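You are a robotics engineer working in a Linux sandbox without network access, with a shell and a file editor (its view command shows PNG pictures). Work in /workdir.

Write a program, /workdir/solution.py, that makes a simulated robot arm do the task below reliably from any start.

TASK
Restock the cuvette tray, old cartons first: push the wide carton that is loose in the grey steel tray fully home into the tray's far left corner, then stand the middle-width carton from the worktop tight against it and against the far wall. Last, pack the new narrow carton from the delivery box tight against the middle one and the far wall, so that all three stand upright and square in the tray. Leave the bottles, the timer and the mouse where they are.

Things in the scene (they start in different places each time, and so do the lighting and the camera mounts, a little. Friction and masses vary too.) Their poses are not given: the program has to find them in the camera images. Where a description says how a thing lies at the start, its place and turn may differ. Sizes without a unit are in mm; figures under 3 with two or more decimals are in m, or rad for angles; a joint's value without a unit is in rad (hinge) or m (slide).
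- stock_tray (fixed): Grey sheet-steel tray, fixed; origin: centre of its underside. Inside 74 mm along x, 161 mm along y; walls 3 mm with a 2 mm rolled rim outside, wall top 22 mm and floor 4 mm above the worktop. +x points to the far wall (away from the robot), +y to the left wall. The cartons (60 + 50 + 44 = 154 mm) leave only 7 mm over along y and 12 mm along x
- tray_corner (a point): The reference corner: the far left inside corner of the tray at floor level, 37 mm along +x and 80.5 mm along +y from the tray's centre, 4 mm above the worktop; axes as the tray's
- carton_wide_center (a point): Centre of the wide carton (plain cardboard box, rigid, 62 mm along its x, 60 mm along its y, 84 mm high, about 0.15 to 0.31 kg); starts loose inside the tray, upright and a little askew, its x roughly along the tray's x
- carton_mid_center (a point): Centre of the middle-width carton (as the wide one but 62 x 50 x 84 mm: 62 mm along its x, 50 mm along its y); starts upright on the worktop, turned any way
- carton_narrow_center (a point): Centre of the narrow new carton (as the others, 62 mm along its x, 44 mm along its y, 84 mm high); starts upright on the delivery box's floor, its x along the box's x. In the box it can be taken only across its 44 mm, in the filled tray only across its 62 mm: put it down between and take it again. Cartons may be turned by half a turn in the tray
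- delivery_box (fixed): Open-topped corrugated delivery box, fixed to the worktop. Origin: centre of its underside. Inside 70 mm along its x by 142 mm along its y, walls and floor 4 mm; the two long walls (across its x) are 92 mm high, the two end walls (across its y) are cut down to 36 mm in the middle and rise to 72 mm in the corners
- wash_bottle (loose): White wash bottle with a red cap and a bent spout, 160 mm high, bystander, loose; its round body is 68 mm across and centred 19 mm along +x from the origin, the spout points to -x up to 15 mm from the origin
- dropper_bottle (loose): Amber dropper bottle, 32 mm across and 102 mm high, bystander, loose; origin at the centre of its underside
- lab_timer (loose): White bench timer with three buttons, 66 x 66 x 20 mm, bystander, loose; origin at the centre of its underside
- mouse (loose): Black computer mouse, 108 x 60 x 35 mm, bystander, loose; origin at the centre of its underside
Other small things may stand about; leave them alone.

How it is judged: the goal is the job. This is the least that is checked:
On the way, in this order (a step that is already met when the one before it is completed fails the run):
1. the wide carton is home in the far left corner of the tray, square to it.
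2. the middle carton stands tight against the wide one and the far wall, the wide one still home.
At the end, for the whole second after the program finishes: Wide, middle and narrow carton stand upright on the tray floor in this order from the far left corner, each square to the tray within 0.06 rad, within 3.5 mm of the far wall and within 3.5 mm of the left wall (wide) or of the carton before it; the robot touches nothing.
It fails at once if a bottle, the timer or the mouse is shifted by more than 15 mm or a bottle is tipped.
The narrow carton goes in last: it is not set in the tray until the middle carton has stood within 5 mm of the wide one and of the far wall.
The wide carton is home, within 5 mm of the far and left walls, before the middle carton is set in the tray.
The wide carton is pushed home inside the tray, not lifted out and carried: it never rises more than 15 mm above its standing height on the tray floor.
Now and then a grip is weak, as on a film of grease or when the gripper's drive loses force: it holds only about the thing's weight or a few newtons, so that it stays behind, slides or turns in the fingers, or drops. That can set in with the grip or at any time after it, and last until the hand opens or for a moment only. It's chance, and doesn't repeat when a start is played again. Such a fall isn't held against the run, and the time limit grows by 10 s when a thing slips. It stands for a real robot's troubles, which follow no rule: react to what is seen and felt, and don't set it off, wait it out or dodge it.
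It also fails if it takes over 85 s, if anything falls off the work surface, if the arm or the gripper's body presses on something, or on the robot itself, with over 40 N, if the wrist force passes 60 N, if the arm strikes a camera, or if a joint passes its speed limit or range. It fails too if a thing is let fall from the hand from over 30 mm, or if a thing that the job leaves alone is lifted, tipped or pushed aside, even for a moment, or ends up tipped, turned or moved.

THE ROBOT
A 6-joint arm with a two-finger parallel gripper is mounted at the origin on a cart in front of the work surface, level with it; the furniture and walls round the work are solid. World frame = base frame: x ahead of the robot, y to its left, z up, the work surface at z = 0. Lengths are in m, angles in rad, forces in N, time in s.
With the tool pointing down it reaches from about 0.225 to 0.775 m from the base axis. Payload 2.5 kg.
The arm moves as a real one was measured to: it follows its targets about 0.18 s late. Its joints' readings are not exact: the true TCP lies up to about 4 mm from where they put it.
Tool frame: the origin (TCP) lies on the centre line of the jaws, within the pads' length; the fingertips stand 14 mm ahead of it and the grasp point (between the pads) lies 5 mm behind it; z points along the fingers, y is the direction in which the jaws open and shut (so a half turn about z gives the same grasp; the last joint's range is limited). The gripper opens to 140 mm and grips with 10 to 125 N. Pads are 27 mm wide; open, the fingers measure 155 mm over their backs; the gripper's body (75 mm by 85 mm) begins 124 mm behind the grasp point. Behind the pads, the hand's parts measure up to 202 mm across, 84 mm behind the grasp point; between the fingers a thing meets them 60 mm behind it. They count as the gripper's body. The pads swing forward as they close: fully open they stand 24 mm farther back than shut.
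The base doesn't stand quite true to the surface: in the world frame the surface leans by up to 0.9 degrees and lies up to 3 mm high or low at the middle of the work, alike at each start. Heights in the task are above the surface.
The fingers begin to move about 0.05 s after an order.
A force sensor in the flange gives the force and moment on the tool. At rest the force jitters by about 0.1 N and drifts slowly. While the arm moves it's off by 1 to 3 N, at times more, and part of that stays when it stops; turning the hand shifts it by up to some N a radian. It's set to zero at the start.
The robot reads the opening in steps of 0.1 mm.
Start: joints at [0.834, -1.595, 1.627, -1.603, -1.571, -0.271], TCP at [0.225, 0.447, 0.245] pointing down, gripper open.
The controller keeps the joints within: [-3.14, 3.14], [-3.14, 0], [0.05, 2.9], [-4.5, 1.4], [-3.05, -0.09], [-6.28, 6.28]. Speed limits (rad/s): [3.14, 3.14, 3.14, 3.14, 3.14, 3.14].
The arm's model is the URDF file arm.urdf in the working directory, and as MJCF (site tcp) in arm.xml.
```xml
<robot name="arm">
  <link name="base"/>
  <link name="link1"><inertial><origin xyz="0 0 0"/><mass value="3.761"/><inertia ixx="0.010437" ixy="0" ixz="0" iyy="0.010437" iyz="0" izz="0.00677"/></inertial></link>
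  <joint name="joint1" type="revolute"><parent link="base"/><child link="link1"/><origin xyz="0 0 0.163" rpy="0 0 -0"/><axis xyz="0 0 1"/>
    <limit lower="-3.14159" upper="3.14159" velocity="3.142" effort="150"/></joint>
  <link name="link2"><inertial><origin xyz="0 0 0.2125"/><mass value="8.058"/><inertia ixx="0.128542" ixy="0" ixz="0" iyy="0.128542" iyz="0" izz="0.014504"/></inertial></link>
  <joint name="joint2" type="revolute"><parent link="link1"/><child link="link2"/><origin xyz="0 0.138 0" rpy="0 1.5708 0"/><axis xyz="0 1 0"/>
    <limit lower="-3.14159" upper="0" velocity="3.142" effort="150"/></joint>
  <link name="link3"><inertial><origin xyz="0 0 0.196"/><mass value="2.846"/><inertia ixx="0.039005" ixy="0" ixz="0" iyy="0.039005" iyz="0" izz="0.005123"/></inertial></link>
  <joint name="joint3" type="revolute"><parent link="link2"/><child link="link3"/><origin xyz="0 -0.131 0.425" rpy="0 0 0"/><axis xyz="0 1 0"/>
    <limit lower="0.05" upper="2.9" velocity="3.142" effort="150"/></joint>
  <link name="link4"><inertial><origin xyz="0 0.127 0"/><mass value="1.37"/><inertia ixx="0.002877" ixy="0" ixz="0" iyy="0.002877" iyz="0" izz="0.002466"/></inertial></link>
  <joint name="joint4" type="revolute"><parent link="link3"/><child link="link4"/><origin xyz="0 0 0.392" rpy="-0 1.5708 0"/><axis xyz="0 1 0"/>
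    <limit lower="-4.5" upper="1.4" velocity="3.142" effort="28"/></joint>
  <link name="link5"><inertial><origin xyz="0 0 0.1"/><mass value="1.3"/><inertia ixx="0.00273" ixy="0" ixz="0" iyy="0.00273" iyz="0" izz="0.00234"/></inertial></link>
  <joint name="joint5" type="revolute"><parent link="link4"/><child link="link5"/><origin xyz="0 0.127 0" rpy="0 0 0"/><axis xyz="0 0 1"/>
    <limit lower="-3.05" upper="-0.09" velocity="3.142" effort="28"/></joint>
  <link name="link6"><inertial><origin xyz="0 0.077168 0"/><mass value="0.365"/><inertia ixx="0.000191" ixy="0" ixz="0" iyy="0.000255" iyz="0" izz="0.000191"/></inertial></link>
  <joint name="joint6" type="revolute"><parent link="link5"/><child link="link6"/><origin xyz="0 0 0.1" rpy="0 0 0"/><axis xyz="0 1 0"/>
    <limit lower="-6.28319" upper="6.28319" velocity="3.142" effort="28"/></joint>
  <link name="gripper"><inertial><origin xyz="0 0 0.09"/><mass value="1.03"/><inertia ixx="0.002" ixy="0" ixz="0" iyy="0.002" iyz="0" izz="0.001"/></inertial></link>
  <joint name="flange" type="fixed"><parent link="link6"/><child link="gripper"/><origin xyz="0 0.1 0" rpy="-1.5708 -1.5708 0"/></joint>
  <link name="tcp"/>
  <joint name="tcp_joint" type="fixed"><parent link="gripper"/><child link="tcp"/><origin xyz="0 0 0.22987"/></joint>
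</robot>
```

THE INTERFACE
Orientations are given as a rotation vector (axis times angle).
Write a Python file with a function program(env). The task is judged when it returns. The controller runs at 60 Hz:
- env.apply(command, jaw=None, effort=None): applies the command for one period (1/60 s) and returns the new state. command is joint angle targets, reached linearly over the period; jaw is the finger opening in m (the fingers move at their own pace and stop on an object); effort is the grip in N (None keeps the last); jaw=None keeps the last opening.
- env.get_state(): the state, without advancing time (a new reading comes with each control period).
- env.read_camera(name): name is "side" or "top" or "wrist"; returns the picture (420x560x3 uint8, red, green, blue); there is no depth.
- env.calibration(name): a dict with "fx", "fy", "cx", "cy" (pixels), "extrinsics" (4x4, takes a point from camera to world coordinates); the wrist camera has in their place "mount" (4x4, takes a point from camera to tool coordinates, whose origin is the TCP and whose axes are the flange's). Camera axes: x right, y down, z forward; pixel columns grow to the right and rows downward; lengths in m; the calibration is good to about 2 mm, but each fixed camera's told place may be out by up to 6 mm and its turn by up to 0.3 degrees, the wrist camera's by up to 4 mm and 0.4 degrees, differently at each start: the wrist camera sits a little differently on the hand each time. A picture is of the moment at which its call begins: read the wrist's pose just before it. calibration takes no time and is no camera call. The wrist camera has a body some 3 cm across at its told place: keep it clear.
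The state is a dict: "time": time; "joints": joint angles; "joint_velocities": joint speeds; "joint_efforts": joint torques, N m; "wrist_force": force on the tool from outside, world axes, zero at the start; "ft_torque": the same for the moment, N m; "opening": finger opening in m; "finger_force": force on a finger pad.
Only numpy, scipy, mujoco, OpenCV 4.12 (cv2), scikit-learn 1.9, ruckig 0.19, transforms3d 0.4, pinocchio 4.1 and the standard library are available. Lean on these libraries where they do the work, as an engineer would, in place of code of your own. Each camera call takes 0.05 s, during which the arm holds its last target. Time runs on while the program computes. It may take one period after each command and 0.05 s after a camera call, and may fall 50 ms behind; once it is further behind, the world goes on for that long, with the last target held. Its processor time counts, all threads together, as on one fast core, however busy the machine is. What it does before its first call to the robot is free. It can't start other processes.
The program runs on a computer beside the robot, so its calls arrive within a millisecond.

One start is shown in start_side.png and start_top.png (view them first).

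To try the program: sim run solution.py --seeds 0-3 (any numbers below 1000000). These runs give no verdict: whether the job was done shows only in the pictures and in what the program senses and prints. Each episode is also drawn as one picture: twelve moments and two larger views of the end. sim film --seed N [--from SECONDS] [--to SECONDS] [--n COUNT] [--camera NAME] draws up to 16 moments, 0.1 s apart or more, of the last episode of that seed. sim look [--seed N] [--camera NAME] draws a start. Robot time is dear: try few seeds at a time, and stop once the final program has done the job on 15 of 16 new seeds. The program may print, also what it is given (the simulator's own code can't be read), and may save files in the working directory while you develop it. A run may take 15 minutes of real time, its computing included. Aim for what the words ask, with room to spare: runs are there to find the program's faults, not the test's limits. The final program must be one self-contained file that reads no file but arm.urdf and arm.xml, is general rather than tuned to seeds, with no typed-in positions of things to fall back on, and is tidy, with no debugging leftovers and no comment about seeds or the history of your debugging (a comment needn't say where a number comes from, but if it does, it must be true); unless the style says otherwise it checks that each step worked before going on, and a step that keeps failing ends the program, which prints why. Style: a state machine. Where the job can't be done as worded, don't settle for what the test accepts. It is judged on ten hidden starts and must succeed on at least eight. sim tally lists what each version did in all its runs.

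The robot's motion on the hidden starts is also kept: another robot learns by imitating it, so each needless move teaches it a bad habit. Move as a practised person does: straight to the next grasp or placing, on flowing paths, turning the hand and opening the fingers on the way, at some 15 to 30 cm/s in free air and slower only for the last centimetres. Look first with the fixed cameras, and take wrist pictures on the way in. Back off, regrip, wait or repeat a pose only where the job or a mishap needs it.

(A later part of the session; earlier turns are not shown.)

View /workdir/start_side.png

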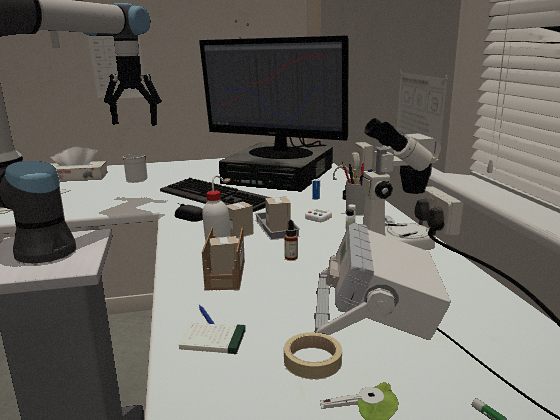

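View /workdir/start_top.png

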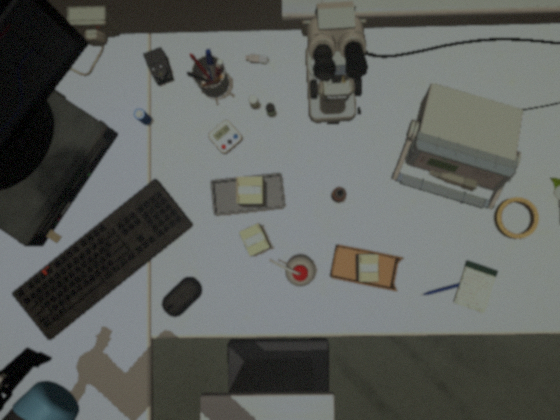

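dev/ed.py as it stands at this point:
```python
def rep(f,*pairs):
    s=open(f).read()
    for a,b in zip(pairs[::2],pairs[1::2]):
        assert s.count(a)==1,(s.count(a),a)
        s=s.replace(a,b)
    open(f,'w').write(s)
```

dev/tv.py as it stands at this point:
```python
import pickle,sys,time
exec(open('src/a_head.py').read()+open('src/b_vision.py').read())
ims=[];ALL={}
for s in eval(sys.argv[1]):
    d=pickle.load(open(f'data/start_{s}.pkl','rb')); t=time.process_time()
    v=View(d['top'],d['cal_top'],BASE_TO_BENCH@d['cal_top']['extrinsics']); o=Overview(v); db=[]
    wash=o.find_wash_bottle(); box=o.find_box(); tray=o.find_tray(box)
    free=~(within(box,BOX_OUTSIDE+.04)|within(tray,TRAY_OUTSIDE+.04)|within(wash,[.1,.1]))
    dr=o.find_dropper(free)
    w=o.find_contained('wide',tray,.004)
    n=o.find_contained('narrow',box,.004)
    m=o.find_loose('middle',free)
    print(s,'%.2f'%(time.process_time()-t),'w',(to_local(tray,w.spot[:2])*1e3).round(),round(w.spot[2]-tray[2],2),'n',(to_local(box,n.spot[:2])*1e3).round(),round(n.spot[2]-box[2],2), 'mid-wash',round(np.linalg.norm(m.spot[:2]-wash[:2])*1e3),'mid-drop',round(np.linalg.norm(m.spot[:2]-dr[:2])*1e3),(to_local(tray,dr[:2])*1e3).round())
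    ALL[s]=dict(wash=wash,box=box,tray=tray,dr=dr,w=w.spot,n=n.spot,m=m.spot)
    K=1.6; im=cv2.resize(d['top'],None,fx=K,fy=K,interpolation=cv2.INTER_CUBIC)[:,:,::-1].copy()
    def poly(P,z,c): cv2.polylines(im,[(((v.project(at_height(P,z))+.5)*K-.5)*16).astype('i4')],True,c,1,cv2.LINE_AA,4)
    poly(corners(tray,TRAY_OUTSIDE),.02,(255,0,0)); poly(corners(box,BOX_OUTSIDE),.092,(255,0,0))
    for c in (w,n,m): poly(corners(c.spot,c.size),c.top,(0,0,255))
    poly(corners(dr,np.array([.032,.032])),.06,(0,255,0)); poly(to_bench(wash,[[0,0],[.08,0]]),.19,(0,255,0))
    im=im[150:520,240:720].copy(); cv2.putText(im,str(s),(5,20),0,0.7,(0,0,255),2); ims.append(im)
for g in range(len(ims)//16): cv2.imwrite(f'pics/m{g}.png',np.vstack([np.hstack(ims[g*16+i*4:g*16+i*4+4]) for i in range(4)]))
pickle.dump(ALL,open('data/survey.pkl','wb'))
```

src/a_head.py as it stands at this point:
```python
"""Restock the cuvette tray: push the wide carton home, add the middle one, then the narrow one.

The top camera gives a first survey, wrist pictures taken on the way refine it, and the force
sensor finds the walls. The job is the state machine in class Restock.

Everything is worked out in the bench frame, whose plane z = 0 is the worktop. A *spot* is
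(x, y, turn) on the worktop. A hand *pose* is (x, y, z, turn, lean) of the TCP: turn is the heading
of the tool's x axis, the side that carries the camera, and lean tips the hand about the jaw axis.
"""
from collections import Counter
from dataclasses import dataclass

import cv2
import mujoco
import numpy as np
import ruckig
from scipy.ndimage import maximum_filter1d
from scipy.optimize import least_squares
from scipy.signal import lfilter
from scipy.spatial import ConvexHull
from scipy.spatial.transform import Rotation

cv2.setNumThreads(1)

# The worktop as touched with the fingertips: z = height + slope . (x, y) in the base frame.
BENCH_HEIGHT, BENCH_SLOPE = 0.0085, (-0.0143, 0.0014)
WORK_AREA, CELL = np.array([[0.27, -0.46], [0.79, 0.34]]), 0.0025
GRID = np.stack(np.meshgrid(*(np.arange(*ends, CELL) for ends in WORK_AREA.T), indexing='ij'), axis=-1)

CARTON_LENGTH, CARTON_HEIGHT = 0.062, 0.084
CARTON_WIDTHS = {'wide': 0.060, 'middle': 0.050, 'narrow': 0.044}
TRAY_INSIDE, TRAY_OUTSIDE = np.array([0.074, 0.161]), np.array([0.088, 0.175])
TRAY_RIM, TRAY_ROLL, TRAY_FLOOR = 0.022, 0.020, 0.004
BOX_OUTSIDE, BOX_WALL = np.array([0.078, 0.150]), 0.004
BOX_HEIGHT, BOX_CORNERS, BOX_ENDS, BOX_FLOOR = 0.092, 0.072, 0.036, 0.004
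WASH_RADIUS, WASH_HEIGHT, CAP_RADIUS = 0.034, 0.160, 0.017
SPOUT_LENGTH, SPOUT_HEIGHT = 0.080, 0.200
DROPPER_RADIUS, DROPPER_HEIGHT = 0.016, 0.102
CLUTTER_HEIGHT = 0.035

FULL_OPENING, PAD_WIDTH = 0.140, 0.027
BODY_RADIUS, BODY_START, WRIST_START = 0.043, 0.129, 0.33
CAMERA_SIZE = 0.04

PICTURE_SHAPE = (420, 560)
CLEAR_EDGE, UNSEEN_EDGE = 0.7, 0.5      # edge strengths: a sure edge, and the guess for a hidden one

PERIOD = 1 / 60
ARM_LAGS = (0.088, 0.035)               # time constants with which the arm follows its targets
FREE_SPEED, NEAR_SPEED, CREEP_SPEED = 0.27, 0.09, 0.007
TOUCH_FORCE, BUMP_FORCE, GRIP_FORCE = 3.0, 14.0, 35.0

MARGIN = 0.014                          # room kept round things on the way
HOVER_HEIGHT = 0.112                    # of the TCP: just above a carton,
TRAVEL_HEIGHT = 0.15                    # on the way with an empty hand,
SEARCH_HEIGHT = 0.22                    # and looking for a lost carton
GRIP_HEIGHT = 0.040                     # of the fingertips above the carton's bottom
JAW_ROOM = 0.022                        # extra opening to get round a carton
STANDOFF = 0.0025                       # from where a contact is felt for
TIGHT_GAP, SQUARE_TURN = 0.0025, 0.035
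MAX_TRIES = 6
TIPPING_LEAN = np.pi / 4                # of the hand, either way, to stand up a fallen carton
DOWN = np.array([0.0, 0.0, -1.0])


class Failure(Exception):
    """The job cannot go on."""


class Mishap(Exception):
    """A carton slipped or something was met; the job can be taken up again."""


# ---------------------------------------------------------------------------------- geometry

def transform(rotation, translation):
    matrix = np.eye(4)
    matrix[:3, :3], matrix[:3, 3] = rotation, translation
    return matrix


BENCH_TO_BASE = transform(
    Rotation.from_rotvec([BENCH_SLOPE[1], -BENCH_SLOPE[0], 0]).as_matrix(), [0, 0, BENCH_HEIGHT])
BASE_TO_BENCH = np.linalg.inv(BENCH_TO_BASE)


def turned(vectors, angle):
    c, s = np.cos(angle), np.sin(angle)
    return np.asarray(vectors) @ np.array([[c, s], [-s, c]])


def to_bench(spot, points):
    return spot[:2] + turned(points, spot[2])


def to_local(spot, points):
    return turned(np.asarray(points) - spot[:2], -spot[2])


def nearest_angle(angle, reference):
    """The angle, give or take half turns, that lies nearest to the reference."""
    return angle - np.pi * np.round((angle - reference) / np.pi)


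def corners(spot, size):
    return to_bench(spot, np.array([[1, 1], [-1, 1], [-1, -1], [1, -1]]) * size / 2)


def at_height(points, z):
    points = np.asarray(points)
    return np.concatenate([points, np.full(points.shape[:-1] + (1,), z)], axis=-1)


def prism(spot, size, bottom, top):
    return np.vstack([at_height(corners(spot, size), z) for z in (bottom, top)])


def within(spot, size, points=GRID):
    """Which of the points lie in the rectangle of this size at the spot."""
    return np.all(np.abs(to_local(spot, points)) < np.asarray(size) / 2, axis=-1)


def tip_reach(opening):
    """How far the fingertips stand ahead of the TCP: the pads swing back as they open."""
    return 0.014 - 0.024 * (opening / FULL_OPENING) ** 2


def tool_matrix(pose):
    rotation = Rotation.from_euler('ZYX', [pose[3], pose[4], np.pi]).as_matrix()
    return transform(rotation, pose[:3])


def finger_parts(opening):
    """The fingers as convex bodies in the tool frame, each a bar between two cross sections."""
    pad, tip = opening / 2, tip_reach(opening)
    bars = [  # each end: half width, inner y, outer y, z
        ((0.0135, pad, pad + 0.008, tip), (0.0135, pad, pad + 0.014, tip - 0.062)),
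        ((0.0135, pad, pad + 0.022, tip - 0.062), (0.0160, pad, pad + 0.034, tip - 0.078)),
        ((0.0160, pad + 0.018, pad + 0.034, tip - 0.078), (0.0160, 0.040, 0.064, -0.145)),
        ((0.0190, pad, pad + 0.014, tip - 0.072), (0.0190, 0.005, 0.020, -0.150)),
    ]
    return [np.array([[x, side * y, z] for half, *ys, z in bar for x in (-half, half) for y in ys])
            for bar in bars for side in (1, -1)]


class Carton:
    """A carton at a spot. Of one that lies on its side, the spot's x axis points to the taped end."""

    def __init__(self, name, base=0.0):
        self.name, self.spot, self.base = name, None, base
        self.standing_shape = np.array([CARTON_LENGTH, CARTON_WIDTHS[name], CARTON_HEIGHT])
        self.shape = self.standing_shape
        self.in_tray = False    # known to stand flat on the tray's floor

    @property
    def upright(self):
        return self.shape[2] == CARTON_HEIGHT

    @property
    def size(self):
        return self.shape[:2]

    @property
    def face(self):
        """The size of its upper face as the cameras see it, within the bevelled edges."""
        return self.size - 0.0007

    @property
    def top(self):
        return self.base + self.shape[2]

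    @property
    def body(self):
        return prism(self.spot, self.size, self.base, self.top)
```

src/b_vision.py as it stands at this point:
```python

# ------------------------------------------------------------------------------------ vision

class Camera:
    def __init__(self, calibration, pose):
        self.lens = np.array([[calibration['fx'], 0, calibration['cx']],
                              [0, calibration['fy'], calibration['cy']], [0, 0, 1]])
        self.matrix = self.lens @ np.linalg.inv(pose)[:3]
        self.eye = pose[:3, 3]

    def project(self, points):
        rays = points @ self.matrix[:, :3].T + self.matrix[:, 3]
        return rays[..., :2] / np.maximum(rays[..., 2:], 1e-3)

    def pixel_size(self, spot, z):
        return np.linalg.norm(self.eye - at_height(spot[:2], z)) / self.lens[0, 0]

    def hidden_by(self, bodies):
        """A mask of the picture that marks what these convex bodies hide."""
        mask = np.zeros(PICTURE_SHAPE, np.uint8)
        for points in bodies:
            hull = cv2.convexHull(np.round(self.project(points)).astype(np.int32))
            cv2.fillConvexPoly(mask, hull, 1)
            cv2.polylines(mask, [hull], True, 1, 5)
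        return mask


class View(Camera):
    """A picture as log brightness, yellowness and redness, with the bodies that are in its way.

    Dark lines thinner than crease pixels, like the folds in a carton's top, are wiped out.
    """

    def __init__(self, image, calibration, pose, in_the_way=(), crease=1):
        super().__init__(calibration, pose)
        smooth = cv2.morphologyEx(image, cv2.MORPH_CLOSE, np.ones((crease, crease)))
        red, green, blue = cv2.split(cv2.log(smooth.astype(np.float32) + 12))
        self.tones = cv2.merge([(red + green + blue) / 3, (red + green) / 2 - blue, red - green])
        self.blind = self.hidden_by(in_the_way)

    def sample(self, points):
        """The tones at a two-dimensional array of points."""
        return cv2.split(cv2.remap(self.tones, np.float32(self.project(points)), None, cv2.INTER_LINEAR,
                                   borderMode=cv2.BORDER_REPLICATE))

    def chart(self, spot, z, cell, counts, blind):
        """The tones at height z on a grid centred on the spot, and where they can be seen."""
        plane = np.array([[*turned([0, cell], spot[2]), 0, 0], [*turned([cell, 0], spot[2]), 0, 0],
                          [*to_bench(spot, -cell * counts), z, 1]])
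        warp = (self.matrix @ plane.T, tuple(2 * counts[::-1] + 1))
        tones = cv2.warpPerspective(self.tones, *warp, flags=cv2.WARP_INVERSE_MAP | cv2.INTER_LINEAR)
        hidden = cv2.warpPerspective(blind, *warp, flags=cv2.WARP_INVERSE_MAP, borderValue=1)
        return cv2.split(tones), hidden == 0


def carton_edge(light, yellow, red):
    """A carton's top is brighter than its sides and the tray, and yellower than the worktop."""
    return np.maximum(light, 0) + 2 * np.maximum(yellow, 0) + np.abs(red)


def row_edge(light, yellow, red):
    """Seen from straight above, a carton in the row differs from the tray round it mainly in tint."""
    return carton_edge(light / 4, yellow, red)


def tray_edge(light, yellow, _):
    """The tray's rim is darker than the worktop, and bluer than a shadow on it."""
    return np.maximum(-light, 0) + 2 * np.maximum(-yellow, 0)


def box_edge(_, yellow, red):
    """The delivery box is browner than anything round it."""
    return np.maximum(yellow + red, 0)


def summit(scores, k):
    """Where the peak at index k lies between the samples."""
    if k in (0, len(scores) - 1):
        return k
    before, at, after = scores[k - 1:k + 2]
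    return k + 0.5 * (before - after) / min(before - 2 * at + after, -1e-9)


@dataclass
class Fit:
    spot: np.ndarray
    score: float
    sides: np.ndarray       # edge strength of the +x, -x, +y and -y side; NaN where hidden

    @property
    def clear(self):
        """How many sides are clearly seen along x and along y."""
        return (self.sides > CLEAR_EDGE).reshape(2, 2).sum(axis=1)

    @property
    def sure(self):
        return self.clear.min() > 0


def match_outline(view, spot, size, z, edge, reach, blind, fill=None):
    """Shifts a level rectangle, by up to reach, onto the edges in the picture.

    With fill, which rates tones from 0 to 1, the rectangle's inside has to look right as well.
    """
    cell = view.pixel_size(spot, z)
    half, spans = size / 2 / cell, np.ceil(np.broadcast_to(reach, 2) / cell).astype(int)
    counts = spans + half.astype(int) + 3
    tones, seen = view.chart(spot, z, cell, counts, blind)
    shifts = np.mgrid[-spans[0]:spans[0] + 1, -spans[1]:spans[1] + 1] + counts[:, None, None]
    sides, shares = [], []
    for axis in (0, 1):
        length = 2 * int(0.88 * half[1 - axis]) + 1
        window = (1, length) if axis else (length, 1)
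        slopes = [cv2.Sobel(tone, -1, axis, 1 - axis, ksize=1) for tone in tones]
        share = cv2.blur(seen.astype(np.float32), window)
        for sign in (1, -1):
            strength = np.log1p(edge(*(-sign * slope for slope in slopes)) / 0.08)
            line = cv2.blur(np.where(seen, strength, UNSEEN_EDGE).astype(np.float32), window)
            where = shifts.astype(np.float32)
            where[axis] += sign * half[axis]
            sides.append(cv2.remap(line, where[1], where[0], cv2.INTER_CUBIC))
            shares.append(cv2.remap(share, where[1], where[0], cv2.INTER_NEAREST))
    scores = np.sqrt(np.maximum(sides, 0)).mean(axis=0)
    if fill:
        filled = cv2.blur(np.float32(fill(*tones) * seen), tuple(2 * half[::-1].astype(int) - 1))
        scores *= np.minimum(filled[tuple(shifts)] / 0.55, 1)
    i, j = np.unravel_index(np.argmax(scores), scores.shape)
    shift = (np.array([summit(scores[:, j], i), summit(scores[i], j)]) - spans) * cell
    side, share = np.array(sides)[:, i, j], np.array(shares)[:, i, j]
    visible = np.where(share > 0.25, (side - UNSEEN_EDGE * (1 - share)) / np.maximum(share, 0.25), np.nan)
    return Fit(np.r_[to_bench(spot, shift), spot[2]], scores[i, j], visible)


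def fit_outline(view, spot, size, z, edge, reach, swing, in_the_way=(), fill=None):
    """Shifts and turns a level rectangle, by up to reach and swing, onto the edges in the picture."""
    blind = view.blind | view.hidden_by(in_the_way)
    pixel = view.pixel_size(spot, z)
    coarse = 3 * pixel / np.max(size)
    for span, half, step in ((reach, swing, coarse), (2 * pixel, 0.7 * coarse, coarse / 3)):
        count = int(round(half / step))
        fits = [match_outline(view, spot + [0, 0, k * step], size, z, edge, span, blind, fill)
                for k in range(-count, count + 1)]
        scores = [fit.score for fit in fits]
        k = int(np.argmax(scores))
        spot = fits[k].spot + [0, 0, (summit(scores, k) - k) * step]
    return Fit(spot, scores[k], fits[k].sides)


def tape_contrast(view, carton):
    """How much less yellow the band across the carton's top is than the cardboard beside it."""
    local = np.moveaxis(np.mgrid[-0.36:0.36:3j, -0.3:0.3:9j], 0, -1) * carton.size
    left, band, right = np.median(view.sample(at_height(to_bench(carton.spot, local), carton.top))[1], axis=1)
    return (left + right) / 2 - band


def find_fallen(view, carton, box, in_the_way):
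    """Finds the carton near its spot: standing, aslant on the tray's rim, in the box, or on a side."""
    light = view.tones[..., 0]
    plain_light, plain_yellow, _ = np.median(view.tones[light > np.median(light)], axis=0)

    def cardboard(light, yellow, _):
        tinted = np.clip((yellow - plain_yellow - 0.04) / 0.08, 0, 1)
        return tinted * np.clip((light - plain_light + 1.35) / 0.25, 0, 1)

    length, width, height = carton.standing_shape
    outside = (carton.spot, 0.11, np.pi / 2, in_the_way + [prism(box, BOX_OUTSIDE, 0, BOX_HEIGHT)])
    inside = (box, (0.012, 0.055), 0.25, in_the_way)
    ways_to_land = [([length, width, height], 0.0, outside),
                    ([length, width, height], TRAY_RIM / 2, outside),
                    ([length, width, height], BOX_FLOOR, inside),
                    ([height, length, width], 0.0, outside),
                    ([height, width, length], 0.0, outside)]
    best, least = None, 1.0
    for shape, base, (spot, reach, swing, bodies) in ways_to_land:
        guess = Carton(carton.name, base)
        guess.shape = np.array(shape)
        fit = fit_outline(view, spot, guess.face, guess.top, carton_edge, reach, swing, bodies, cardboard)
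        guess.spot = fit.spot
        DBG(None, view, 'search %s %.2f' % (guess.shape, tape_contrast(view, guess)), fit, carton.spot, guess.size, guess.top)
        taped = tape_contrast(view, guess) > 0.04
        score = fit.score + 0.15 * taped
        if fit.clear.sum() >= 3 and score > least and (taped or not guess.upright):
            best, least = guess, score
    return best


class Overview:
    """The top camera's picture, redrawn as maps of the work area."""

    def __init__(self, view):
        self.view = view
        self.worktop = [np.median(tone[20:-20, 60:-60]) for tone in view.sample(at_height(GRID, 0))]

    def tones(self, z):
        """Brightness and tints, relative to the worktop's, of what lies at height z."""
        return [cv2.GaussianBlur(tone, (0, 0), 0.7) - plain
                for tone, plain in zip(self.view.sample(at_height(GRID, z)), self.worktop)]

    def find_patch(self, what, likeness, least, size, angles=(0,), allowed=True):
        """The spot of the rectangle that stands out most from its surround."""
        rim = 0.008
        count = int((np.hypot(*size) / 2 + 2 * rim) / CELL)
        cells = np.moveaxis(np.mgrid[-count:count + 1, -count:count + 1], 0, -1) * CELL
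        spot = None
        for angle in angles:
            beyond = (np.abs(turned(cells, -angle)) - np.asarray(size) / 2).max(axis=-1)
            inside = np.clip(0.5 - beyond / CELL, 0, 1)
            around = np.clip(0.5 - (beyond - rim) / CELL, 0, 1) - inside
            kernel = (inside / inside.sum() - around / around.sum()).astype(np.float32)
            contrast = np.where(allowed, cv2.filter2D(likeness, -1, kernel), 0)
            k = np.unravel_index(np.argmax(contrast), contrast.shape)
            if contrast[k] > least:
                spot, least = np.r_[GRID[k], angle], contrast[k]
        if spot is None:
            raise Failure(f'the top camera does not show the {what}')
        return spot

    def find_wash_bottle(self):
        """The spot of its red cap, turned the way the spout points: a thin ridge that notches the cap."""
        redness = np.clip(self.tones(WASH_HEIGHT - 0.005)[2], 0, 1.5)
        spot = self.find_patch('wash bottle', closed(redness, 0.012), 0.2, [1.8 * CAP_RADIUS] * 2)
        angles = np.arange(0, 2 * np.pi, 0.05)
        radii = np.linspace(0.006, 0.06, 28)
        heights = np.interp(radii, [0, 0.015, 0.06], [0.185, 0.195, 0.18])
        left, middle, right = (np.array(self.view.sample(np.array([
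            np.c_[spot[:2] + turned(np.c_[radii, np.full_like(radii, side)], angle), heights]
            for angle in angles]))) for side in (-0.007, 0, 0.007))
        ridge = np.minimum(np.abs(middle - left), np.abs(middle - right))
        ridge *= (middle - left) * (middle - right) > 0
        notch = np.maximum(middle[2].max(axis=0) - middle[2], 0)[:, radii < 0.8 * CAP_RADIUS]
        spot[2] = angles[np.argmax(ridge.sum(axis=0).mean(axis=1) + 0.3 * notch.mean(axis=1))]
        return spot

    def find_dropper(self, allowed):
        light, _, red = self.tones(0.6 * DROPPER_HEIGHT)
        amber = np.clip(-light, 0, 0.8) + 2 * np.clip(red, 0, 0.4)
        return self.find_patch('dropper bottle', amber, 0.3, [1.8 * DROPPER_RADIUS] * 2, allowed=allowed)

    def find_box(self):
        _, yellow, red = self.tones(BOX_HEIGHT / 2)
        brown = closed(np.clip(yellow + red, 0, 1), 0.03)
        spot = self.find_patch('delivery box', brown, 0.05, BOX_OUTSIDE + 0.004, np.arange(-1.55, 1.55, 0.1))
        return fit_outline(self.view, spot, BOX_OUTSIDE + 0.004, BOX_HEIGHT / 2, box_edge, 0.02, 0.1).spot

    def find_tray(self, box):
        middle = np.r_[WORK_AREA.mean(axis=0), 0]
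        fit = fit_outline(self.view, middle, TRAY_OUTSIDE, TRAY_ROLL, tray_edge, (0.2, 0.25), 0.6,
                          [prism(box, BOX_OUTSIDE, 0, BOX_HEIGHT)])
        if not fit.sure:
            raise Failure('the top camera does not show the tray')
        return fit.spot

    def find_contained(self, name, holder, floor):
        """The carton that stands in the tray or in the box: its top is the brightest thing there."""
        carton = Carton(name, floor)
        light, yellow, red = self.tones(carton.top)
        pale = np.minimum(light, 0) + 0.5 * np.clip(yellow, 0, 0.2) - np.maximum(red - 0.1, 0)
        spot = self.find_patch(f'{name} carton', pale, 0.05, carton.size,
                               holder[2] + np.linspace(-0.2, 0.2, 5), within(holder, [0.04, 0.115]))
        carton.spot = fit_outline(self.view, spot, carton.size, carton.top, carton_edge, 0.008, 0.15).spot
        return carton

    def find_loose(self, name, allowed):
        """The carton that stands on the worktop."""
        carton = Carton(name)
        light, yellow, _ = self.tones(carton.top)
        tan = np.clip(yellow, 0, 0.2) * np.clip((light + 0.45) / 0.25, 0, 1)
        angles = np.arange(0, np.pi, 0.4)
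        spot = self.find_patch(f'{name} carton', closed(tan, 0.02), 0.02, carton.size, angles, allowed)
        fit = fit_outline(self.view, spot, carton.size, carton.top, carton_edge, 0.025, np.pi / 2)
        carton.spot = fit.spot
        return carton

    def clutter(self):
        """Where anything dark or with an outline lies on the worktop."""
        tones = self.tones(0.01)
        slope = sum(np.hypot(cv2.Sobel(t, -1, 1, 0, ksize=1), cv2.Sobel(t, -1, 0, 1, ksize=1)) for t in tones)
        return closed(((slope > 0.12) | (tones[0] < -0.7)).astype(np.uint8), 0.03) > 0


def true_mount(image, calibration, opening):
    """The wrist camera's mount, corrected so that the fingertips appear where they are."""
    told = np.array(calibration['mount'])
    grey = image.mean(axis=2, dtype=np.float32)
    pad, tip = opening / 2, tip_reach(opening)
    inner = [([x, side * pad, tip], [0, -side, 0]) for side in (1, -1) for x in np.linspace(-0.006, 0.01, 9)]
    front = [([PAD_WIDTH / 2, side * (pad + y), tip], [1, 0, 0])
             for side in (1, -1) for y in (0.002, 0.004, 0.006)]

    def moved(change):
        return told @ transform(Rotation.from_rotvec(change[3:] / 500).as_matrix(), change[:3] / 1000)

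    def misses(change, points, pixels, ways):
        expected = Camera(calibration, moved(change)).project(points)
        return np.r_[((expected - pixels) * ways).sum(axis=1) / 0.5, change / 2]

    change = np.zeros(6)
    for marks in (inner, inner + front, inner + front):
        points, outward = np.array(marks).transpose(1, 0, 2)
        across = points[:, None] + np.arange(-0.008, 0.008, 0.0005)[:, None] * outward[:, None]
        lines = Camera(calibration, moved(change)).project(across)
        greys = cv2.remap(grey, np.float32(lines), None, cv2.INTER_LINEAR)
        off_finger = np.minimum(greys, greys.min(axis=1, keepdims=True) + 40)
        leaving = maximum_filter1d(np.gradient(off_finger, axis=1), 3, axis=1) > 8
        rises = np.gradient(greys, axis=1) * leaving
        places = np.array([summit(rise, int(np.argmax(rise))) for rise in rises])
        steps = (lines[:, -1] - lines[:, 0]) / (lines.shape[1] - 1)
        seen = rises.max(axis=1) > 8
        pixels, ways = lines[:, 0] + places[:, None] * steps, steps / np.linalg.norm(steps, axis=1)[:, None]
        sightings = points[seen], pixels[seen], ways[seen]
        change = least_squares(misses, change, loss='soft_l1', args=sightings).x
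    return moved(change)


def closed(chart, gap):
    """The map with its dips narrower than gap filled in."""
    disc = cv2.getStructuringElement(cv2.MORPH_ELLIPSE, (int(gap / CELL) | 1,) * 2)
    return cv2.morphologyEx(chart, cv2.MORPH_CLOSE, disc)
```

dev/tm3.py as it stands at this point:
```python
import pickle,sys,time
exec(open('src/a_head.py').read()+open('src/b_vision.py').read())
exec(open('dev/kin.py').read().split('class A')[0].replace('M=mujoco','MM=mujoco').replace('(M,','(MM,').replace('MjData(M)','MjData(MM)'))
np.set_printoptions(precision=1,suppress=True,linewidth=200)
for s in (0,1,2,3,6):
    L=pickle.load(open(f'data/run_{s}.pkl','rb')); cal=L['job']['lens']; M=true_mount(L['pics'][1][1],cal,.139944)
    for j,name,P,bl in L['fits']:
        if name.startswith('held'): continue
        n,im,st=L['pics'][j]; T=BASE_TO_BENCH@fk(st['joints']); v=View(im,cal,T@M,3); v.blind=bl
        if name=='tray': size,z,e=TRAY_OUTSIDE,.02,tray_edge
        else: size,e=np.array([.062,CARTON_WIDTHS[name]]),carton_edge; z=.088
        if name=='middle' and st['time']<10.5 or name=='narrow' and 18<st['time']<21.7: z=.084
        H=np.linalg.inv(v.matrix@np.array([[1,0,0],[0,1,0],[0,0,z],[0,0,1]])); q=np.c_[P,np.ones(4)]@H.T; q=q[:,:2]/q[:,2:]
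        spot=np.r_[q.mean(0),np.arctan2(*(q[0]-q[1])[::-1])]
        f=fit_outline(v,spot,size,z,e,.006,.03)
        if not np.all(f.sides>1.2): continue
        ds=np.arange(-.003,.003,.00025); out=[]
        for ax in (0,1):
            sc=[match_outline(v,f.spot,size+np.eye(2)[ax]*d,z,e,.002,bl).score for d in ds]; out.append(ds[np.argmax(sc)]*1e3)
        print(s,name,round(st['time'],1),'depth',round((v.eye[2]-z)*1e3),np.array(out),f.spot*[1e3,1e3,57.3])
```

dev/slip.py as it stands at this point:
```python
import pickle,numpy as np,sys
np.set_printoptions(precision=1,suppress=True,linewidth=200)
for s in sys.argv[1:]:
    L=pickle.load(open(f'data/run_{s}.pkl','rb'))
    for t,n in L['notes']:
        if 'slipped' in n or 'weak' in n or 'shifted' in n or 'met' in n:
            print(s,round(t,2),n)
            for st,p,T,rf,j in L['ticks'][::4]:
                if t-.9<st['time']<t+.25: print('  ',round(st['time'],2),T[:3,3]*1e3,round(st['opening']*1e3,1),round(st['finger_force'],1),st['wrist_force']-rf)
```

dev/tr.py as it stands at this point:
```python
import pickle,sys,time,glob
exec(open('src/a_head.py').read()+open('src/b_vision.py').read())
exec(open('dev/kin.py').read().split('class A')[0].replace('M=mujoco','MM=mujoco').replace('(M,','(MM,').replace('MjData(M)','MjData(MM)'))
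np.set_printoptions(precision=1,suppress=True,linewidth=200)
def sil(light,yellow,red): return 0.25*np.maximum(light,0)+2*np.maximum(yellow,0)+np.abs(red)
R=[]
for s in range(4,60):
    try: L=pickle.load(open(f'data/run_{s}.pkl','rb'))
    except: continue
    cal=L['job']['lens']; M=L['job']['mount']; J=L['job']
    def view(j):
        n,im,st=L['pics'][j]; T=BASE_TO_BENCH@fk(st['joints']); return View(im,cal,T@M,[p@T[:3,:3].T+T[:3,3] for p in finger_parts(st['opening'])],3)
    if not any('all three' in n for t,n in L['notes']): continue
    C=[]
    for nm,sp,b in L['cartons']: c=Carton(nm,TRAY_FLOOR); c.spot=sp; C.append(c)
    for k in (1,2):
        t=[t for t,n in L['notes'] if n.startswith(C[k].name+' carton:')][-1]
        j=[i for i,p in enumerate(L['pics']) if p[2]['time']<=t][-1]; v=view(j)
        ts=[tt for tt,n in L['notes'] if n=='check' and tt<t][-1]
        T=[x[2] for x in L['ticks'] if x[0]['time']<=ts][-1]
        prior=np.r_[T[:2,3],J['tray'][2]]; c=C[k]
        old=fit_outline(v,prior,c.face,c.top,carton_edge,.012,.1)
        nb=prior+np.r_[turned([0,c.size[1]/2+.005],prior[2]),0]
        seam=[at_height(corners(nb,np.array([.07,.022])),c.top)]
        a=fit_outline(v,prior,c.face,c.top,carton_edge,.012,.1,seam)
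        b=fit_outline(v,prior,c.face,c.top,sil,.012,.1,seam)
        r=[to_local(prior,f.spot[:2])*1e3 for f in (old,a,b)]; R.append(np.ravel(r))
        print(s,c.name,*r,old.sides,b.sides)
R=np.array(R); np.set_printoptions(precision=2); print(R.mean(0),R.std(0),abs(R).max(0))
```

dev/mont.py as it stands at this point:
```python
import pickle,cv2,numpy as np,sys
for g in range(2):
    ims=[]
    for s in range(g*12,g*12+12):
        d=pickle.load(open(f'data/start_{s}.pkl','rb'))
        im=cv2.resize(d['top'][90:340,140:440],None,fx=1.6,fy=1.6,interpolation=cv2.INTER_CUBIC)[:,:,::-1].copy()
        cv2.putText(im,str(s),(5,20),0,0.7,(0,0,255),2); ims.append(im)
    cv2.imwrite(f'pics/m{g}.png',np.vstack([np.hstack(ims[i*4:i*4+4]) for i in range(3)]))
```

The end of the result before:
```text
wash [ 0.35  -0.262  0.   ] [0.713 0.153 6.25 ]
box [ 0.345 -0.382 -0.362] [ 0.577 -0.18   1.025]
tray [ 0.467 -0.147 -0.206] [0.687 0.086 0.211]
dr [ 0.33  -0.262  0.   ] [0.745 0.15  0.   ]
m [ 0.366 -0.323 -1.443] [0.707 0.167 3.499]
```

```bash
cd /workdir && python - <<'EOF'
import sys; sys.path.insert(0,'dev')
from ed import rep
rep('src/a_head.py',"[[0.27, -0.46], [0.79, 0.34]]","[[0.27, -0.54], [0.79, 0.34]]")
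rep('src/b_vision.py',
"""            contrast = np.where(allowed, cv2.filter2D(likeness, -1, kernel), 0)
""","""            contrast = cv2.filter2D(likeness, -1, kernel, borderType=cv2.BORDER_CONSTANT) * allowed
""","tray_edge, (0.2, 0.25), 0.6","tray_edge, (0.21, 0.28), 0.6")
EOF
python dev/tv.py "[107]+list(range(64))+list(range(200,263))" | head -1; python - <<'EOF'
import pickle,numpy as np
A=pickle.load(open('data/survey.pkl','rb'));B=pickle.load(open('data/survey_old.pkl','rb')); np.set_printoptions(precision=3,suppress=True)
print(A[107])
for s in B:
    for k in B[s]:
        d=A[s][k]-B[s][k]; d[2]=(d[2]+np.pi/2)%np.pi-np.pi/2
        if abs(d[:2]).max()>.003 or abs(d[2])>.06: print(s,k,d)
EOF
cat > dev/tq.py <<'EOF'
import pickle,sys,time,glob
exec(open('src/a_head.py').read()+open('src/b_vision.py').read())
exec(open('dev/kin.py').read().split('class A')[0].replace('M=mujoco','MM=mujoco').replace('(M,','(MM,').replace('MjData(M)','MjData(MM)'))
np.set_printoptions(precision=2,suppress=True,linewidth=200)
rng=np.random.default_rng(0); TR=[];FA=[]
for s in range(4,60):
    try: L=pickle.load(open(f'data/run_{s}.pkl','rb'))
    except: continue
    cal=L['job']['lens']; M=L['job']['mount']
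    def view(j):
        n,im,st=L['pics'][j]; T=BASE_TO_BENCH@fk(st['joints']); return View(im,cal,T@M,[p@T[:3,:3].T+T[:3,3] for p in finger_parts(st['opening'])],3)
    def spot(v,P,z):
        H=np.linalg.inv(v.matrix@np.array([[1,0,0],[0,1,0],[0,0,z],[0,0,1]])); q=np.c_[P,np.ones(4)]@H.T; q=q[:,:2]/q[:,2:]
        return np.r_[q.mean(0),np.arctan2(*(q[0]-q[1])[::-1])]
    done=set()
    for j,name,P,bl in L['fits']:
        if name not in CARTON_WIDTHS or j in done: continue
        done.add(j); t=L['pics'][j][2]['time']; state=[n for tt,n in L['notes'] if tt<t and ' ' not in n][-1]
        v=view(j); c=Carton(name,.002 if name=='narrow' else .004*(name=='wide' or state=='check')); sp=spot(v,P,c.top)
        f=fit_outline(v,sp,c.face,c.top,carton_edge,.004,.05); c.spot=f.spot; tc=tape_contrast(v,c); TR.append((f.clear.sum(),tc))
        if tc<.08 or (f.clear.sum()<4 and state!='check'): print(s,j,state,name,f.sides,round(float(tc),3))
        if state=='fetch':
            for k in range(6):
                a=rng.uniform(0,6.3); g=sp+np.r_[turned([rng.uniform(.03,.07),0],a),rng.uniform(-1.6,1.6)]
                f=fit_outline(v,g,c.face,c.top,carton_edge,.015,.15); c.spot=f.spot; FA.append((f.sure,f.clear.sum(),tape_contrast(v,c),f.score,np.nanmin(f.sides)))
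TR=np.array(TR);FA=np.array(FA); print(len(TR),np.percentile(TR[:,1],[0,1,5,50]))
su,n,tc,sc,mn=FA.T; su=su>0
print(len(FA),'sure',su.mean(),'3',(su&(n>=3)).mean(),'4',(n==4).mean(),'3+tape',(su&(n>=3)&(tc>.04)).mean(),'4+tape',((n==4)&(tc>.04)).mean(),'score',np.percentile(sc,[50,90,99,100]))
EOF
python dev/tq.py
```

```text
107 0.51 w [ -1. -34.] 0.07 n [6. 1.] 0.17 mid-wash 226 mid-drop 409 [  51. -237.]
{'wash': array([ 0.493, -0.115,  3.15 ]), 'box': array([ 0.496, -0.416,  0.737]), 'tray': array([ 0.626, -0.004, -0.093]), 'dr': array([ 0.655, -0.245,  0.   ]), 'w': array([ 0.622, -0.038, -0.024]), 'n': array([ 0.5  , -0.411,  0.909]), 'm': array([0.444, 0.105, 0.404])}
22 m [-0.207  0.212  0.473]
32 m [-0.203  0.352  0.05 ]
201 m [-0.241  0.527  0.549]
212 dr [-0.368 -0.283  0.   ]
16 11 regrip narrow [1.85 1.88 1.63 2.35] 0.077
16 15 check narrow [1.9  1.95 2.01 0.45] 0.07
19 2 approach_tray wide [2.38 1.86 1.89 2.36] 0.044
29 8 fetch middle [3.06 1.38 0.34 0.22] -0.002
29 9 fetch middle [2.53 1.27 0.21 0.49] 0.005
29 11 fetch middle [0.56 1.73 0.95 1.19] -0.052
29 13 fetch middle [1.19 1.09 1.61 1.29] 0.027
30 12 fetch narrow [0.61 1.9  0.91 0.98] 0.149
32 2 approach_tray wide [2.55 1.48 2.25 2.09] 0.031
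35 9 fetch narrow [0.2  0.27 1.16 0.81] 0.104
36 9 fetch narrow [0.09 0.32 1.58 0.74] 0.259
38 2 approach_tray wide [2.8  2.21 2.25 1.71] 0.078
38 3 check wide [2.59 2.17 1.97 1.99] 0.074
265 [-0.05  0.02  0.09  0.14]
534 sure 0.4737827715355805 3 0.22659176029962547 4 0.04307116104868914 3+tape 0.06554307116104868 4+tape 0.011235955056179775 score [0.8  1.   1.18 1.24]
Exception ignored on flushing sys.stdout:
BrokenPipeError: [Errno 32] Broken pipe
```

```bash
cd /workdir && python - <<'EOF'
import sys; sys.path.insert(0,'dev')
from ed import rep
rep('src/b_vision.py',"""cv2.filter2D(likeness, -1, kernel, borderType=cv2.BORDER_CONSTANT) * allowed""","""cv2.filter2D(likeness, -1, kernel) * allowed""")
rep('dev/tq.py',"TR.append((f.clear.sum(),tc))","TR.append((f.clear.sum(),tc)); SC.append((round(float(f.score+.15*(tc>.04)),2),s,j,state))","TR=[];","TR=[];SC=[];")
open('dev/tq.py','a').write("print(sorted(SC)[:20]); print([(th,(su&(sc+.15*(tc>.04)>th)).mean()) for th in (1.05,1.1,1.15,1.2)])\n")
rep('dev/tr.py',"print(s,c.name,*r,old.sides,b.sides)","c.spot=b.spot; print(round(float(b.score+.15*(tape_contrast(v,c)>.04)),2),s,c.name,b.sides)")
EOF
python dev/tv.py "[107]+list(range(64))+list(range(200,263))" >/dev/null; python - <<'EOF'
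import pickle,numpy as np
A=pickle.load(open('data/survey.pkl','rb'));B=pickle.load(open('data/survey_old.pkl','rb')); np.set_printoptions(precision=3,suppress=True)
print(A[107])
for s in B:
    for k in B[s]:
        d=A[s][k]-B[s][k]; d[2]=(d[2]+np.pi/2)%np.pi-np.pi/2
        if abs(d[:2]).max()>.003 or abs(d[2])>.06: print(s,k,d)
EOF
python dev/tq.py | tail -2; python dev/tr.py | sort -n | head -8
```

```text
{'wash': array([ 0.493, -0.115,  3.15 ]), 'box': array([ 0.496, -0.416,  0.737]), 'tray': array([ 0.626, -0.004, -0.093]), 'dr': array([ 0.655, -0.245,  0.   ]), 'w': array([ 0.622, -0.038, -0.024]), 'n': array([ 0.5  , -0.411,  0.909]), 'm': array([0.444, 0.105, 0.404])}
24 m [ 0.051 -0.394  0.891]
32 m [ 0.074 -0.498  1.503]
201 m [-0.   -0.33 -0.5 ]
243 m [ 0.099 -0.56  -1.445]
[(0.88, 35, 9, 'fetch'), (0.9, 36, 9, 'fetch'), (0.97, 29, 9, 'fetch'), (1.0, 29, 8, 'fetch'), (1.03, 29, 11, 'fetch'), (1.13, 29, 13, 'fetch'), (1.18, 30, 12, 'fetch'), (1.23, 20, 3, 'check'), (1.25, 20, 15, 'check'), (1.26, 20, 16, 'check'), (1.28, 13, 11, 'check'), (1.28, 18, 11, 'check'), (1.29, 18, 3, 'check'), (1.31, 14, 11, 'check'), (1.33, 18, 9, 'regrip'), (1.34, 10, 14, 'check'), (1.35, 15, 2, 'approach_tray'), (1.35, 20, 6, 'check'), (1.36, 30, 18, 'check'), (1.37, 16, 15, 'check')]
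[(1.05, np.float64(0.11610486891385768)), (1.1, np.float64(0.07677902621722846)), (1.15, np.float64(0.033707865168539325)), (1.2, np.float64(0.02247191011235955))]
[-0.3  -1.08 -0.31 -1.05 -0.32 -0.87] [0.49 0.88 0.51 1.42 0.51 0.91] [2.25 5.18 2.41 8.37 2.4  5.33]
1.21 20 middle [1.  1.2 nan 2.3]
1.24 20 narrow [1.5 1.6 nan 1.6]
1.24 30 narrow [1.7 1.9 nan 1.1]
1.26 18 narrow [1.6 2.  nan 1.4]
1.28 26 narrow [1.7 2.1 nan 1.4]
1.29 15 narrow [1.8 2.  nan 1.4]
1.29 22 narrow [1.8 2.  nan 1.6]
```

```bash
cd /workdir && cat > dev/tl.py <<'EOF'
import pickle,sys,time
exec(open('src/a_head.py').read()+open('src/b_vision.py').read().replace("        return spot\n\n    def find_wash","        self.last=least\n        return spot\n\n    def find_wash"))
B=pickle.load(open('data/survey_old.pkl','rb')); np.set_printoptions(precision=2,suppress=True,linewidth=200)
R=[];D=[]
for s in B:
    d=pickle.load(open(f'data/start_{s}.pkl','rb')); b=B[s]
    v=View(d['top'],d['cal_top'],BASE_TO_BENCH@d['cal_top']['extrinsics']); o=Overview(v)
    free=~(within(b['box'],BOX_OUTSIDE+.04)|within(b['tray'],TRAY_OUTSIDE+.04)|within(b['wash'],[.1,.1]))
    c=Carton('middle'); light,yellow,_=o.tones(c.top); tan=closed(np.clip(yellow,0,.2)*np.clip((light+.45)/.25,0,1),.02)
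    near=within(b['m'],[.1,.1]); r=[s]
    for al in (near,~near&(GRID[...,1]>-.46),~near):
        sp=o.find_patch('x',tan,0,c.size,np.arange(0,np.pi,.4),free&al); f=fit_outline(v,sp,c.size,c.top,carton_edge,.025,np.pi/2); r+=[o.last,f.score,*sp[:2]]
    R.append(r); near=within(b['dr'],[.06,.06]); light,_,red=o.tones(.06); amber=np.clip(-light,0,.8)+2*np.clip(red,0,.4); r=[s]
    for al in (near,~near): sp=o.find_patch('x',amber,0,[.029]*2,allowed=free&al); r+=[o.last,*sp[:2]]
    D.append(r)
R=np.array(R); np.set_printoptions(precision=3)
print(R[np.argsort(R[:,1]/R[:,5])[:8]]); print(R[np.argsort(R[:,1]/R[:,9])[:8]]); print(R[np.argsort(R[:,2]-R[:,[6,10]].max(1))[:8]])
print(np.sort(R[:,1]*R[:,2]**2/np.maximum(R[:,5]*R[:,6]**2,R[:,9]*R[:,10]**2))[:8])
D=np.array(D); print(D[np.argsort(D[:,1]/D[:,4])[:8]])
EOF
python dev/tl.py
```

```text
[[201.      0.063   1.136   0.54   -0.235   0.062   0.967   0.3     0.292   0.068   1.105   0.563  -0.54 ]
 [ 24.      0.063   1.06    0.49   -0.135   0.059   1.018   0.7     0.112   0.086   1.055   0.543  -0.538]
 [ 51.      0.094   1.199   0.465  -0.005   0.086   1.12    0.333   0.107   0.086   1.12    0.333   0.107]
 [243.      0.059   1.045   0.435  -0.015   0.053   0.999   0.718   0.117   0.063   1.083   0.563  -0.54 ]
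 [ 32.      0.055   1.011   0.48   -0.043   0.047   0.894   0.705   0.08    0.097   1.074   0.56   -0.54 ]
 [ 22.      0.105   1.261   0.52    0.105   0.086   1.033   0.333   0.155   0.086   1.033   0.333   0.155]
 [ 15.      0.103   1.187   0.48    0.11    0.081   0.926   0.788   0.072   0.085   1.07    0.56   -0.54 ]
 [ 61.      0.06    1.243   0.458   0.112   0.047   0.766   0.313   0.34    0.047   0.766   0.313   0.34 ]]
[[ 32.      0.055   1.011   0.48   -0.043   0.047   0.894   0.705   0.08    0.097   1.074   0.56   -0.54 ]
 [ 24.      0.063   1.06    0.49   -0.135   0.059   1.018   0.7     0.112   0.086   1.055   0.543  -0.538]
 [201.      0.063   1.136   0.54   -0.235   0.062   0.967   0.3     0.292   0.068   1.105   0.563  -0.54 ]
 [243.      0.059   1.045   0.435  -0.015   0.053   0.999   0.718   0.117   0.063   1.083   0.563  -0.54 ]
 [ 51.      0.094   1.199   0.465  -0.005   0.086   1.12    0.333   0.107   0.086   1.12    0.333   0.107]
 [ 15.      0.103   1.187   0.48    0.11    0.081   0.926   0.788   0.072   0.085   1.07    0.56   -0.54 ]
 [ 22.      0.105   1.261   0.52    0.105   0.086   1.033   0.333   0.155   0.086   1.033   0.333   0.155]
 [261.      0.074   1.048   0.46   -0.07    0.046   0.952   0.715   0.047   0.06    1.053   0.565  -0.54 ]]
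[[ 32.      0.055   1.011   0.48   -0.043   0.047   0.894   0.705   0.08    0.097   1.074   0.56   -0.54 ]
 [243.      0.059   1.045   0.435  -0.015   0.053   0.999   0.718   0.117   0.063   1.083   0.563  -0.54 ]
 [  8.      0.112   1.121   0.48   -0.098   0.086   1.13    0.318   0.185   0.086   1.13    0.318   0.185]
 [261.      0.074   1.048   0.46   -0.07    0.046   0.952   0.715   0.047   0.06    1.053   0.565  -0.54 ]
 [ 24.      0.063   1.06    0.49   -0.135   0.059   1.018   0.7     0.112   0.086   1.055   0.543  -0.538]
 [201.      0.063   1.136   0.54   -0.235   0.062   0.967   0.3     0.292   0.068   1.105   0.563  -0.54 ]
 [223.      0.085   1.258   0.615  -0.275   0.014   0.893   0.38   -0.458   0.034   1.21    0.565  -0.54 ]
 [ 44.      0.116   1.247   0.49   -0.105   0.015   0.947   0.723   0.085   0.03    1.199   0.553  -0.54 ]]
[0.502 0.743 0.859 0.974 1.223 1.256 1.278 1.492]
[[212.      0.51    0.65   -0.245   0.497   0.555  -0.54 ]
 [ 21.      0.562   0.745  -0.078   0.461   0.548  -0.54 ]
 [215.      0.657   0.678  -0.173   0.534   0.548  -0.54 ]
 [ 31.      0.709   0.713  -0.208   0.564   0.56   -0.54 ]
 [ 10.      0.689   0.665  -0.193   0.538   0.55   -0.54 ]
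 [231.      0.569   0.46   -0.085   0.442   0.563  -0.54 ]
 [241.      0.739   0.67   -0.215   0.569   0.548  -0.54 ]
 [213.      0.607   0.678  -0.223   0.465   0.553  -0.54 ]]
```

```bash
cd /workdir && cat > dev/tl2.py <<'EOF'
import pickle,sys,time
exec(open('src/a_head.py').read()+open('src/b_vision.py').read().replace("        return spot\n\n    def find_wash","        self.last=least\n        return spot\n\n    def find_wash"))
B=pickle.load(open('data/survey_old.pkl','rb')); np.set_printoptions(precision=2,suppress=True,linewidth=200)
R=[]
def inner(v,sp,c,o):
    loc=np.moveaxis(np.mgrid[-.42:.42:12j,-.42:.42:10j],0,-1)*c.size
    return np.array(v.sample(at_height(to_bench(sp,loc),c.top)))-np.array(o.worktop)[:,None,None]
for s in B:
    d=pickle.load(open(f'data/start_{s}.pkl','rb')); b=B[s]
    v=View(d['top'],d['cal_top'],BASE_TO_BENCH@d['cal_top']['extrinsics']); o=Overview(v)
    free=~(within(b['box'],BOX_OUTSIDE+.04)|within(b['tray'],TRAY_OUTSIDE+.04)|within(b['wash'],[.1,.1]))
    ref=[np.median(inner(v,b[k],Carton(n,.004),o),axis=(1,2)) for k,n in (('w','wide'),('n','narrow'))]
    c=Carton('middle'); light,yellow,_=o.tones(c.top); tan=closed(np.clip(yellow,0,.2)*np.clip((light+1.0)/.6,0,1),.02)
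    for k in range(6):
        sp=o.find_patch('x',tan,0,c.size,np.arange(0,np.pi,.4),free); free&=~within(sp,[.08,.08]); f=fit_outline(v,sp,c.size,c.top,carton_edge,.025,np.pi/2)
        I=inner(v,f.spot,c,o); m=np.median(I,axis=(1,2)); c.spot=f.spot
        R.append([s,k,np.linalg.norm(f.spot[:2]-b['m'][:2])<.004,np.linalg.norm(f.spot[:2]-b['m'][:2])<.03,o.last,f.score,*(m-ref[0]),*(m-ref[1]),I[0].std(),tape_contrast(v,c),*f.spot[:2]])
np.save('data/cands.npy',R)
R=np.array(R); T=R[R[:,2]>0]; F=R[R[:,3]==0]; print(len(T),len(set(T[:,0])),np.bincount(T[:,1].astype(int)))
np.set_printoptions(precision=3)
print('contrast score  dl dy dr (wide)  dl dy dr (narrow) std tape')
print(np.percentile(T[:,4:14],[0,2,10,50,90,98,100],axis=0)); print(np.percentile(F[:,4:14],[0,2,10,50,90,98,100],axis=0))
EOF
python dev/tl2.py
```

```text
164 127 [111  19  10  11   9   4]
contrast score  dl dy dr (wide)  dl dy dr (narrow) std tape
[[ 0.018  0.822 -0.112 -0.088 -0.059 -0.104 -0.108 -0.069  0.017  0.015]
 [ 0.019  0.834 -0.051 -0.051 -0.034 -0.043 -0.087 -0.055  0.018  0.033]
 [ 0.027  0.949 -0.026 -0.032 -0.015 -0.018 -0.043 -0.025  0.025  0.071]
 [ 0.098  1.261  0.002 -0.005 -0.001  0.015 -0.013 -0.004  0.046  0.126]
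 [ 0.124  1.346  0.027  0.017  0.013  0.045  0.001  0.002  0.1    0.235]
 [ 0.138  1.37   0.082  0.036  0.033  0.099  0.034  0.024  0.157  0.256]
 [ 0.144  1.385  0.219  0.07   0.039  0.121  0.065  0.048  0.193  0.29 ]]
[[ 0.015  0.736 -1.42  -0.271 -0.179 -1.41  -0.271 -0.183  0.011 -0.204]
 [ 0.017  0.797 -0.622 -0.235 -0.131 -0.596 -0.248 -0.14   0.024 -0.09 ]
 [ 0.021  0.886 -0.495 -0.199 -0.1   -0.475 -0.211 -0.109  0.056 -0.055]
 [ 0.05   0.997 -0.001 -0.128 -0.029  0.009 -0.135 -0.034  0.15   0.001]
 [ 0.083  1.14   0.134 -0.052  0.067  0.138 -0.064  0.061  0.282  0.044]
 [ 0.101  1.213  0.205  0.009  0.123  0.199 -0.003  0.117  0.414  0.117]
 [ 0.12   1.246  0.463  0.286  0.236  0.249  0.286  0.23   0.574  0.209]]
```

```bash
cd /workdir && cat > dev/tl3.py <<'EOF'
import pickle,sys,time
exec(open('src/a_head.py').read()+open('src/b_vision.py').read().replace("        return spot\n\n    def find_wash","        self.last=least\n        return spot\n\n    def find_wash"))
B=pickle.load(open('data/survey_old.pkl','rb')); np.set_printoptions(precision=2,suppress=True,linewidth=200)
R=[];W=(0,.1,.2,.35,.5)
for s in B:
    d=pickle.load(open(f'data/start_{s}.pkl','rb')); b=B[s]
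    v=View(d['top'],d['cal_top'],BASE_TO_BENCH@d['cal_top']['extrinsics']); o=Overview(v)
    free=~(within(b['box'],BOX_OUTSIDE+.04)|within(b['tray'],TRAY_OUTSIDE+.04)|within(b['wash'],[.1,.1]))
    c=Carton('middle'); tones=np.dstack(o.tones(c.top)); near=within(b['m'],[.1,.1]); r=[s]
    for w in W:
        t=tones*np.float32([w,1,1]); refs=[np.median(t[within(b[k],.8*Carton(n).size)],axis=0) for k,n in (('w','wide'),('n','narrow'))]
        like=np.max([np.clip(1-np.linalg.norm(t-ref,axis=2)/np.linalg.norm(ref),0,1) for ref in refs],axis=0); like=closed(like,.02); q=[]
        for al in (near,~near): sp=o.find_patch('x',like,-1,c.size,np.arange(0,np.pi,.4),free&al); q+=[o.last]
        r+=q
    R.append(r)
R=np.array(R)
for i,w in enumerate(W):
    a,b=R[:,1+2*i],R[:,2+2*i]; k=np.argsort(a/b)[:8]; print(w,(a/b)[k],R[k,0],'min true',np.sort(a)[:3],'max false',b.max().round(2))
EOF
python dev/tl3.py
```

```text
0 [0.85 0.88 0.99 1.   1.   1.   1.02 1.04] [203. 252. 223.  28.  14. 216.  21.  37.] min true [0.39 0.39 0.4 ] max false 0.55
0.1 [0.89 0.93 1.05 1.08 1.13 1.13 1.17 1.2 ] [203. 252.  15.  31. 241. 218.  14. 216.] min true [0.39 0.39 0.4 ] max false 0.49
0.2 [1.07 1.1  1.11 1.16 1.29 1.31 1.33 1.4 ] [252.  15. 203.  31.  51. 218. 241.  37.] min true [0.39 0.41 0.42] max false 0.47
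0.35 [1.28 1.31 1.32 1.34 1.38 1.46 1.51 1.52] [ 15. 252. 258.  31.  51. 203.  37.  54.] min true [0.35 0.4  0.42] max false 0.44
0.5 [0.97 1.41 1.47 1.55 1.56 1.57 1.58 1.63] [258.  15.  51.  54.  31. 252. 205. 236.] min true [0.26 0.4  0.41] max false 0.41
```

```bash
cd /workdir && python - <<'EOF'
s=open('dev/tl3.py').read()
s=s.replace("W=(0,.1,.2,.35,.5)","W=[(.35,1,0),(.35,1,1),(.3,.7,1),(.3,.5,1),(.2,.5,1)];FP=[]").replace("for w in W:","for w,sc,band in W:")
s=s.replace("/np.linalg.norm(ref),0,1)","/np.linalg.norm(ref)/sc,0,1)").replace("free&al); q+=[o.last]","free&al&(within(np.r_[WORK_AREA.mean(0),0],np.ptp(WORK_AREA,axis=0)-.08*band))); q+=[o.last]")
s=s.replace("        r+=q","        r+=q; FP.append(sp[:2])")
s+="    print('    ',np.array(FP).reshape(-1,len(W),2)[k,i].ravel())\n"
open('dev/tl3.py','w').write(s)
EOF
python dev/tl3.py
```

```text
(0.35, 1, 0) [1.28 1.31 1.34 1.38 1.4  1.47 1.51 1.52] [ 15. 252.  31.  51. 258. 203.  37.  54.] min true [0.35 0.4  0.42] max false 0.44
     [ 0.79  0.07  0.79  0.1   0.79  0.11  0.75  0.08  0.27  0.12  0.55 -0.54  0.3   0.34  0.33  0.11]
(0.35, 1, 1) [1.38 1.46 1.52 1.57 1.6  1.62 1.63 1.75] [ 51. 258.  54. 236. 248.  24. 243. 218.] min true [0.35 0.4  0.42] max false 0.33
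     [ 0.75  0.08  0.67 -0.42  0.33  0.11  0.33  0.23  0.41 -0.18  0.72  0.1   0.74  0.13  0.45  0.08]
(0.3, 0.7, 1) [1.98 2.03 2.13 2.2  2.23 2.35 2.38 2.58] [ 51. 236.  24.  31. 248. 243.  54.   8.] min true [0.4  0.47 0.48] max false 0.33
     [ 0.75  0.08  0.33  0.23  0.7   0.11  0.39 -0.46  0.41 -0.17  0.74  0.13  0.33  0.11  0.72 -0.  ]
(0.3, 0.5, 1) [2.6  3.11 3.17 3.2  3.79 3.82 4.   4.22] [ 24. 236. 243.  51.  31. 214.  36.  39.] min true [0.36 0.43 0.45] max false 0.24
     [ 0.71  0.1   0.33  0.23  0.72  0.11  0.75 -0.47  0.37 -0.46  0.75 -0.47  0.31  0.23  0.34  0.15]
(0.2, 0.5, 1) [2.46 2.65 2.94 3.05 3.45 3.64 3.67 3.69] [ 24. 243.  51. 236. 248.  31. 253.  39.] min true [0.36 0.44 0.46] max false 0.24
     [ 0.71  0.1   0.72  0.11  0.75  0.08  0.33  0.23  0.41 -0.18  0.37 -0.46  0.36  0.13  0.34  0.15]
```

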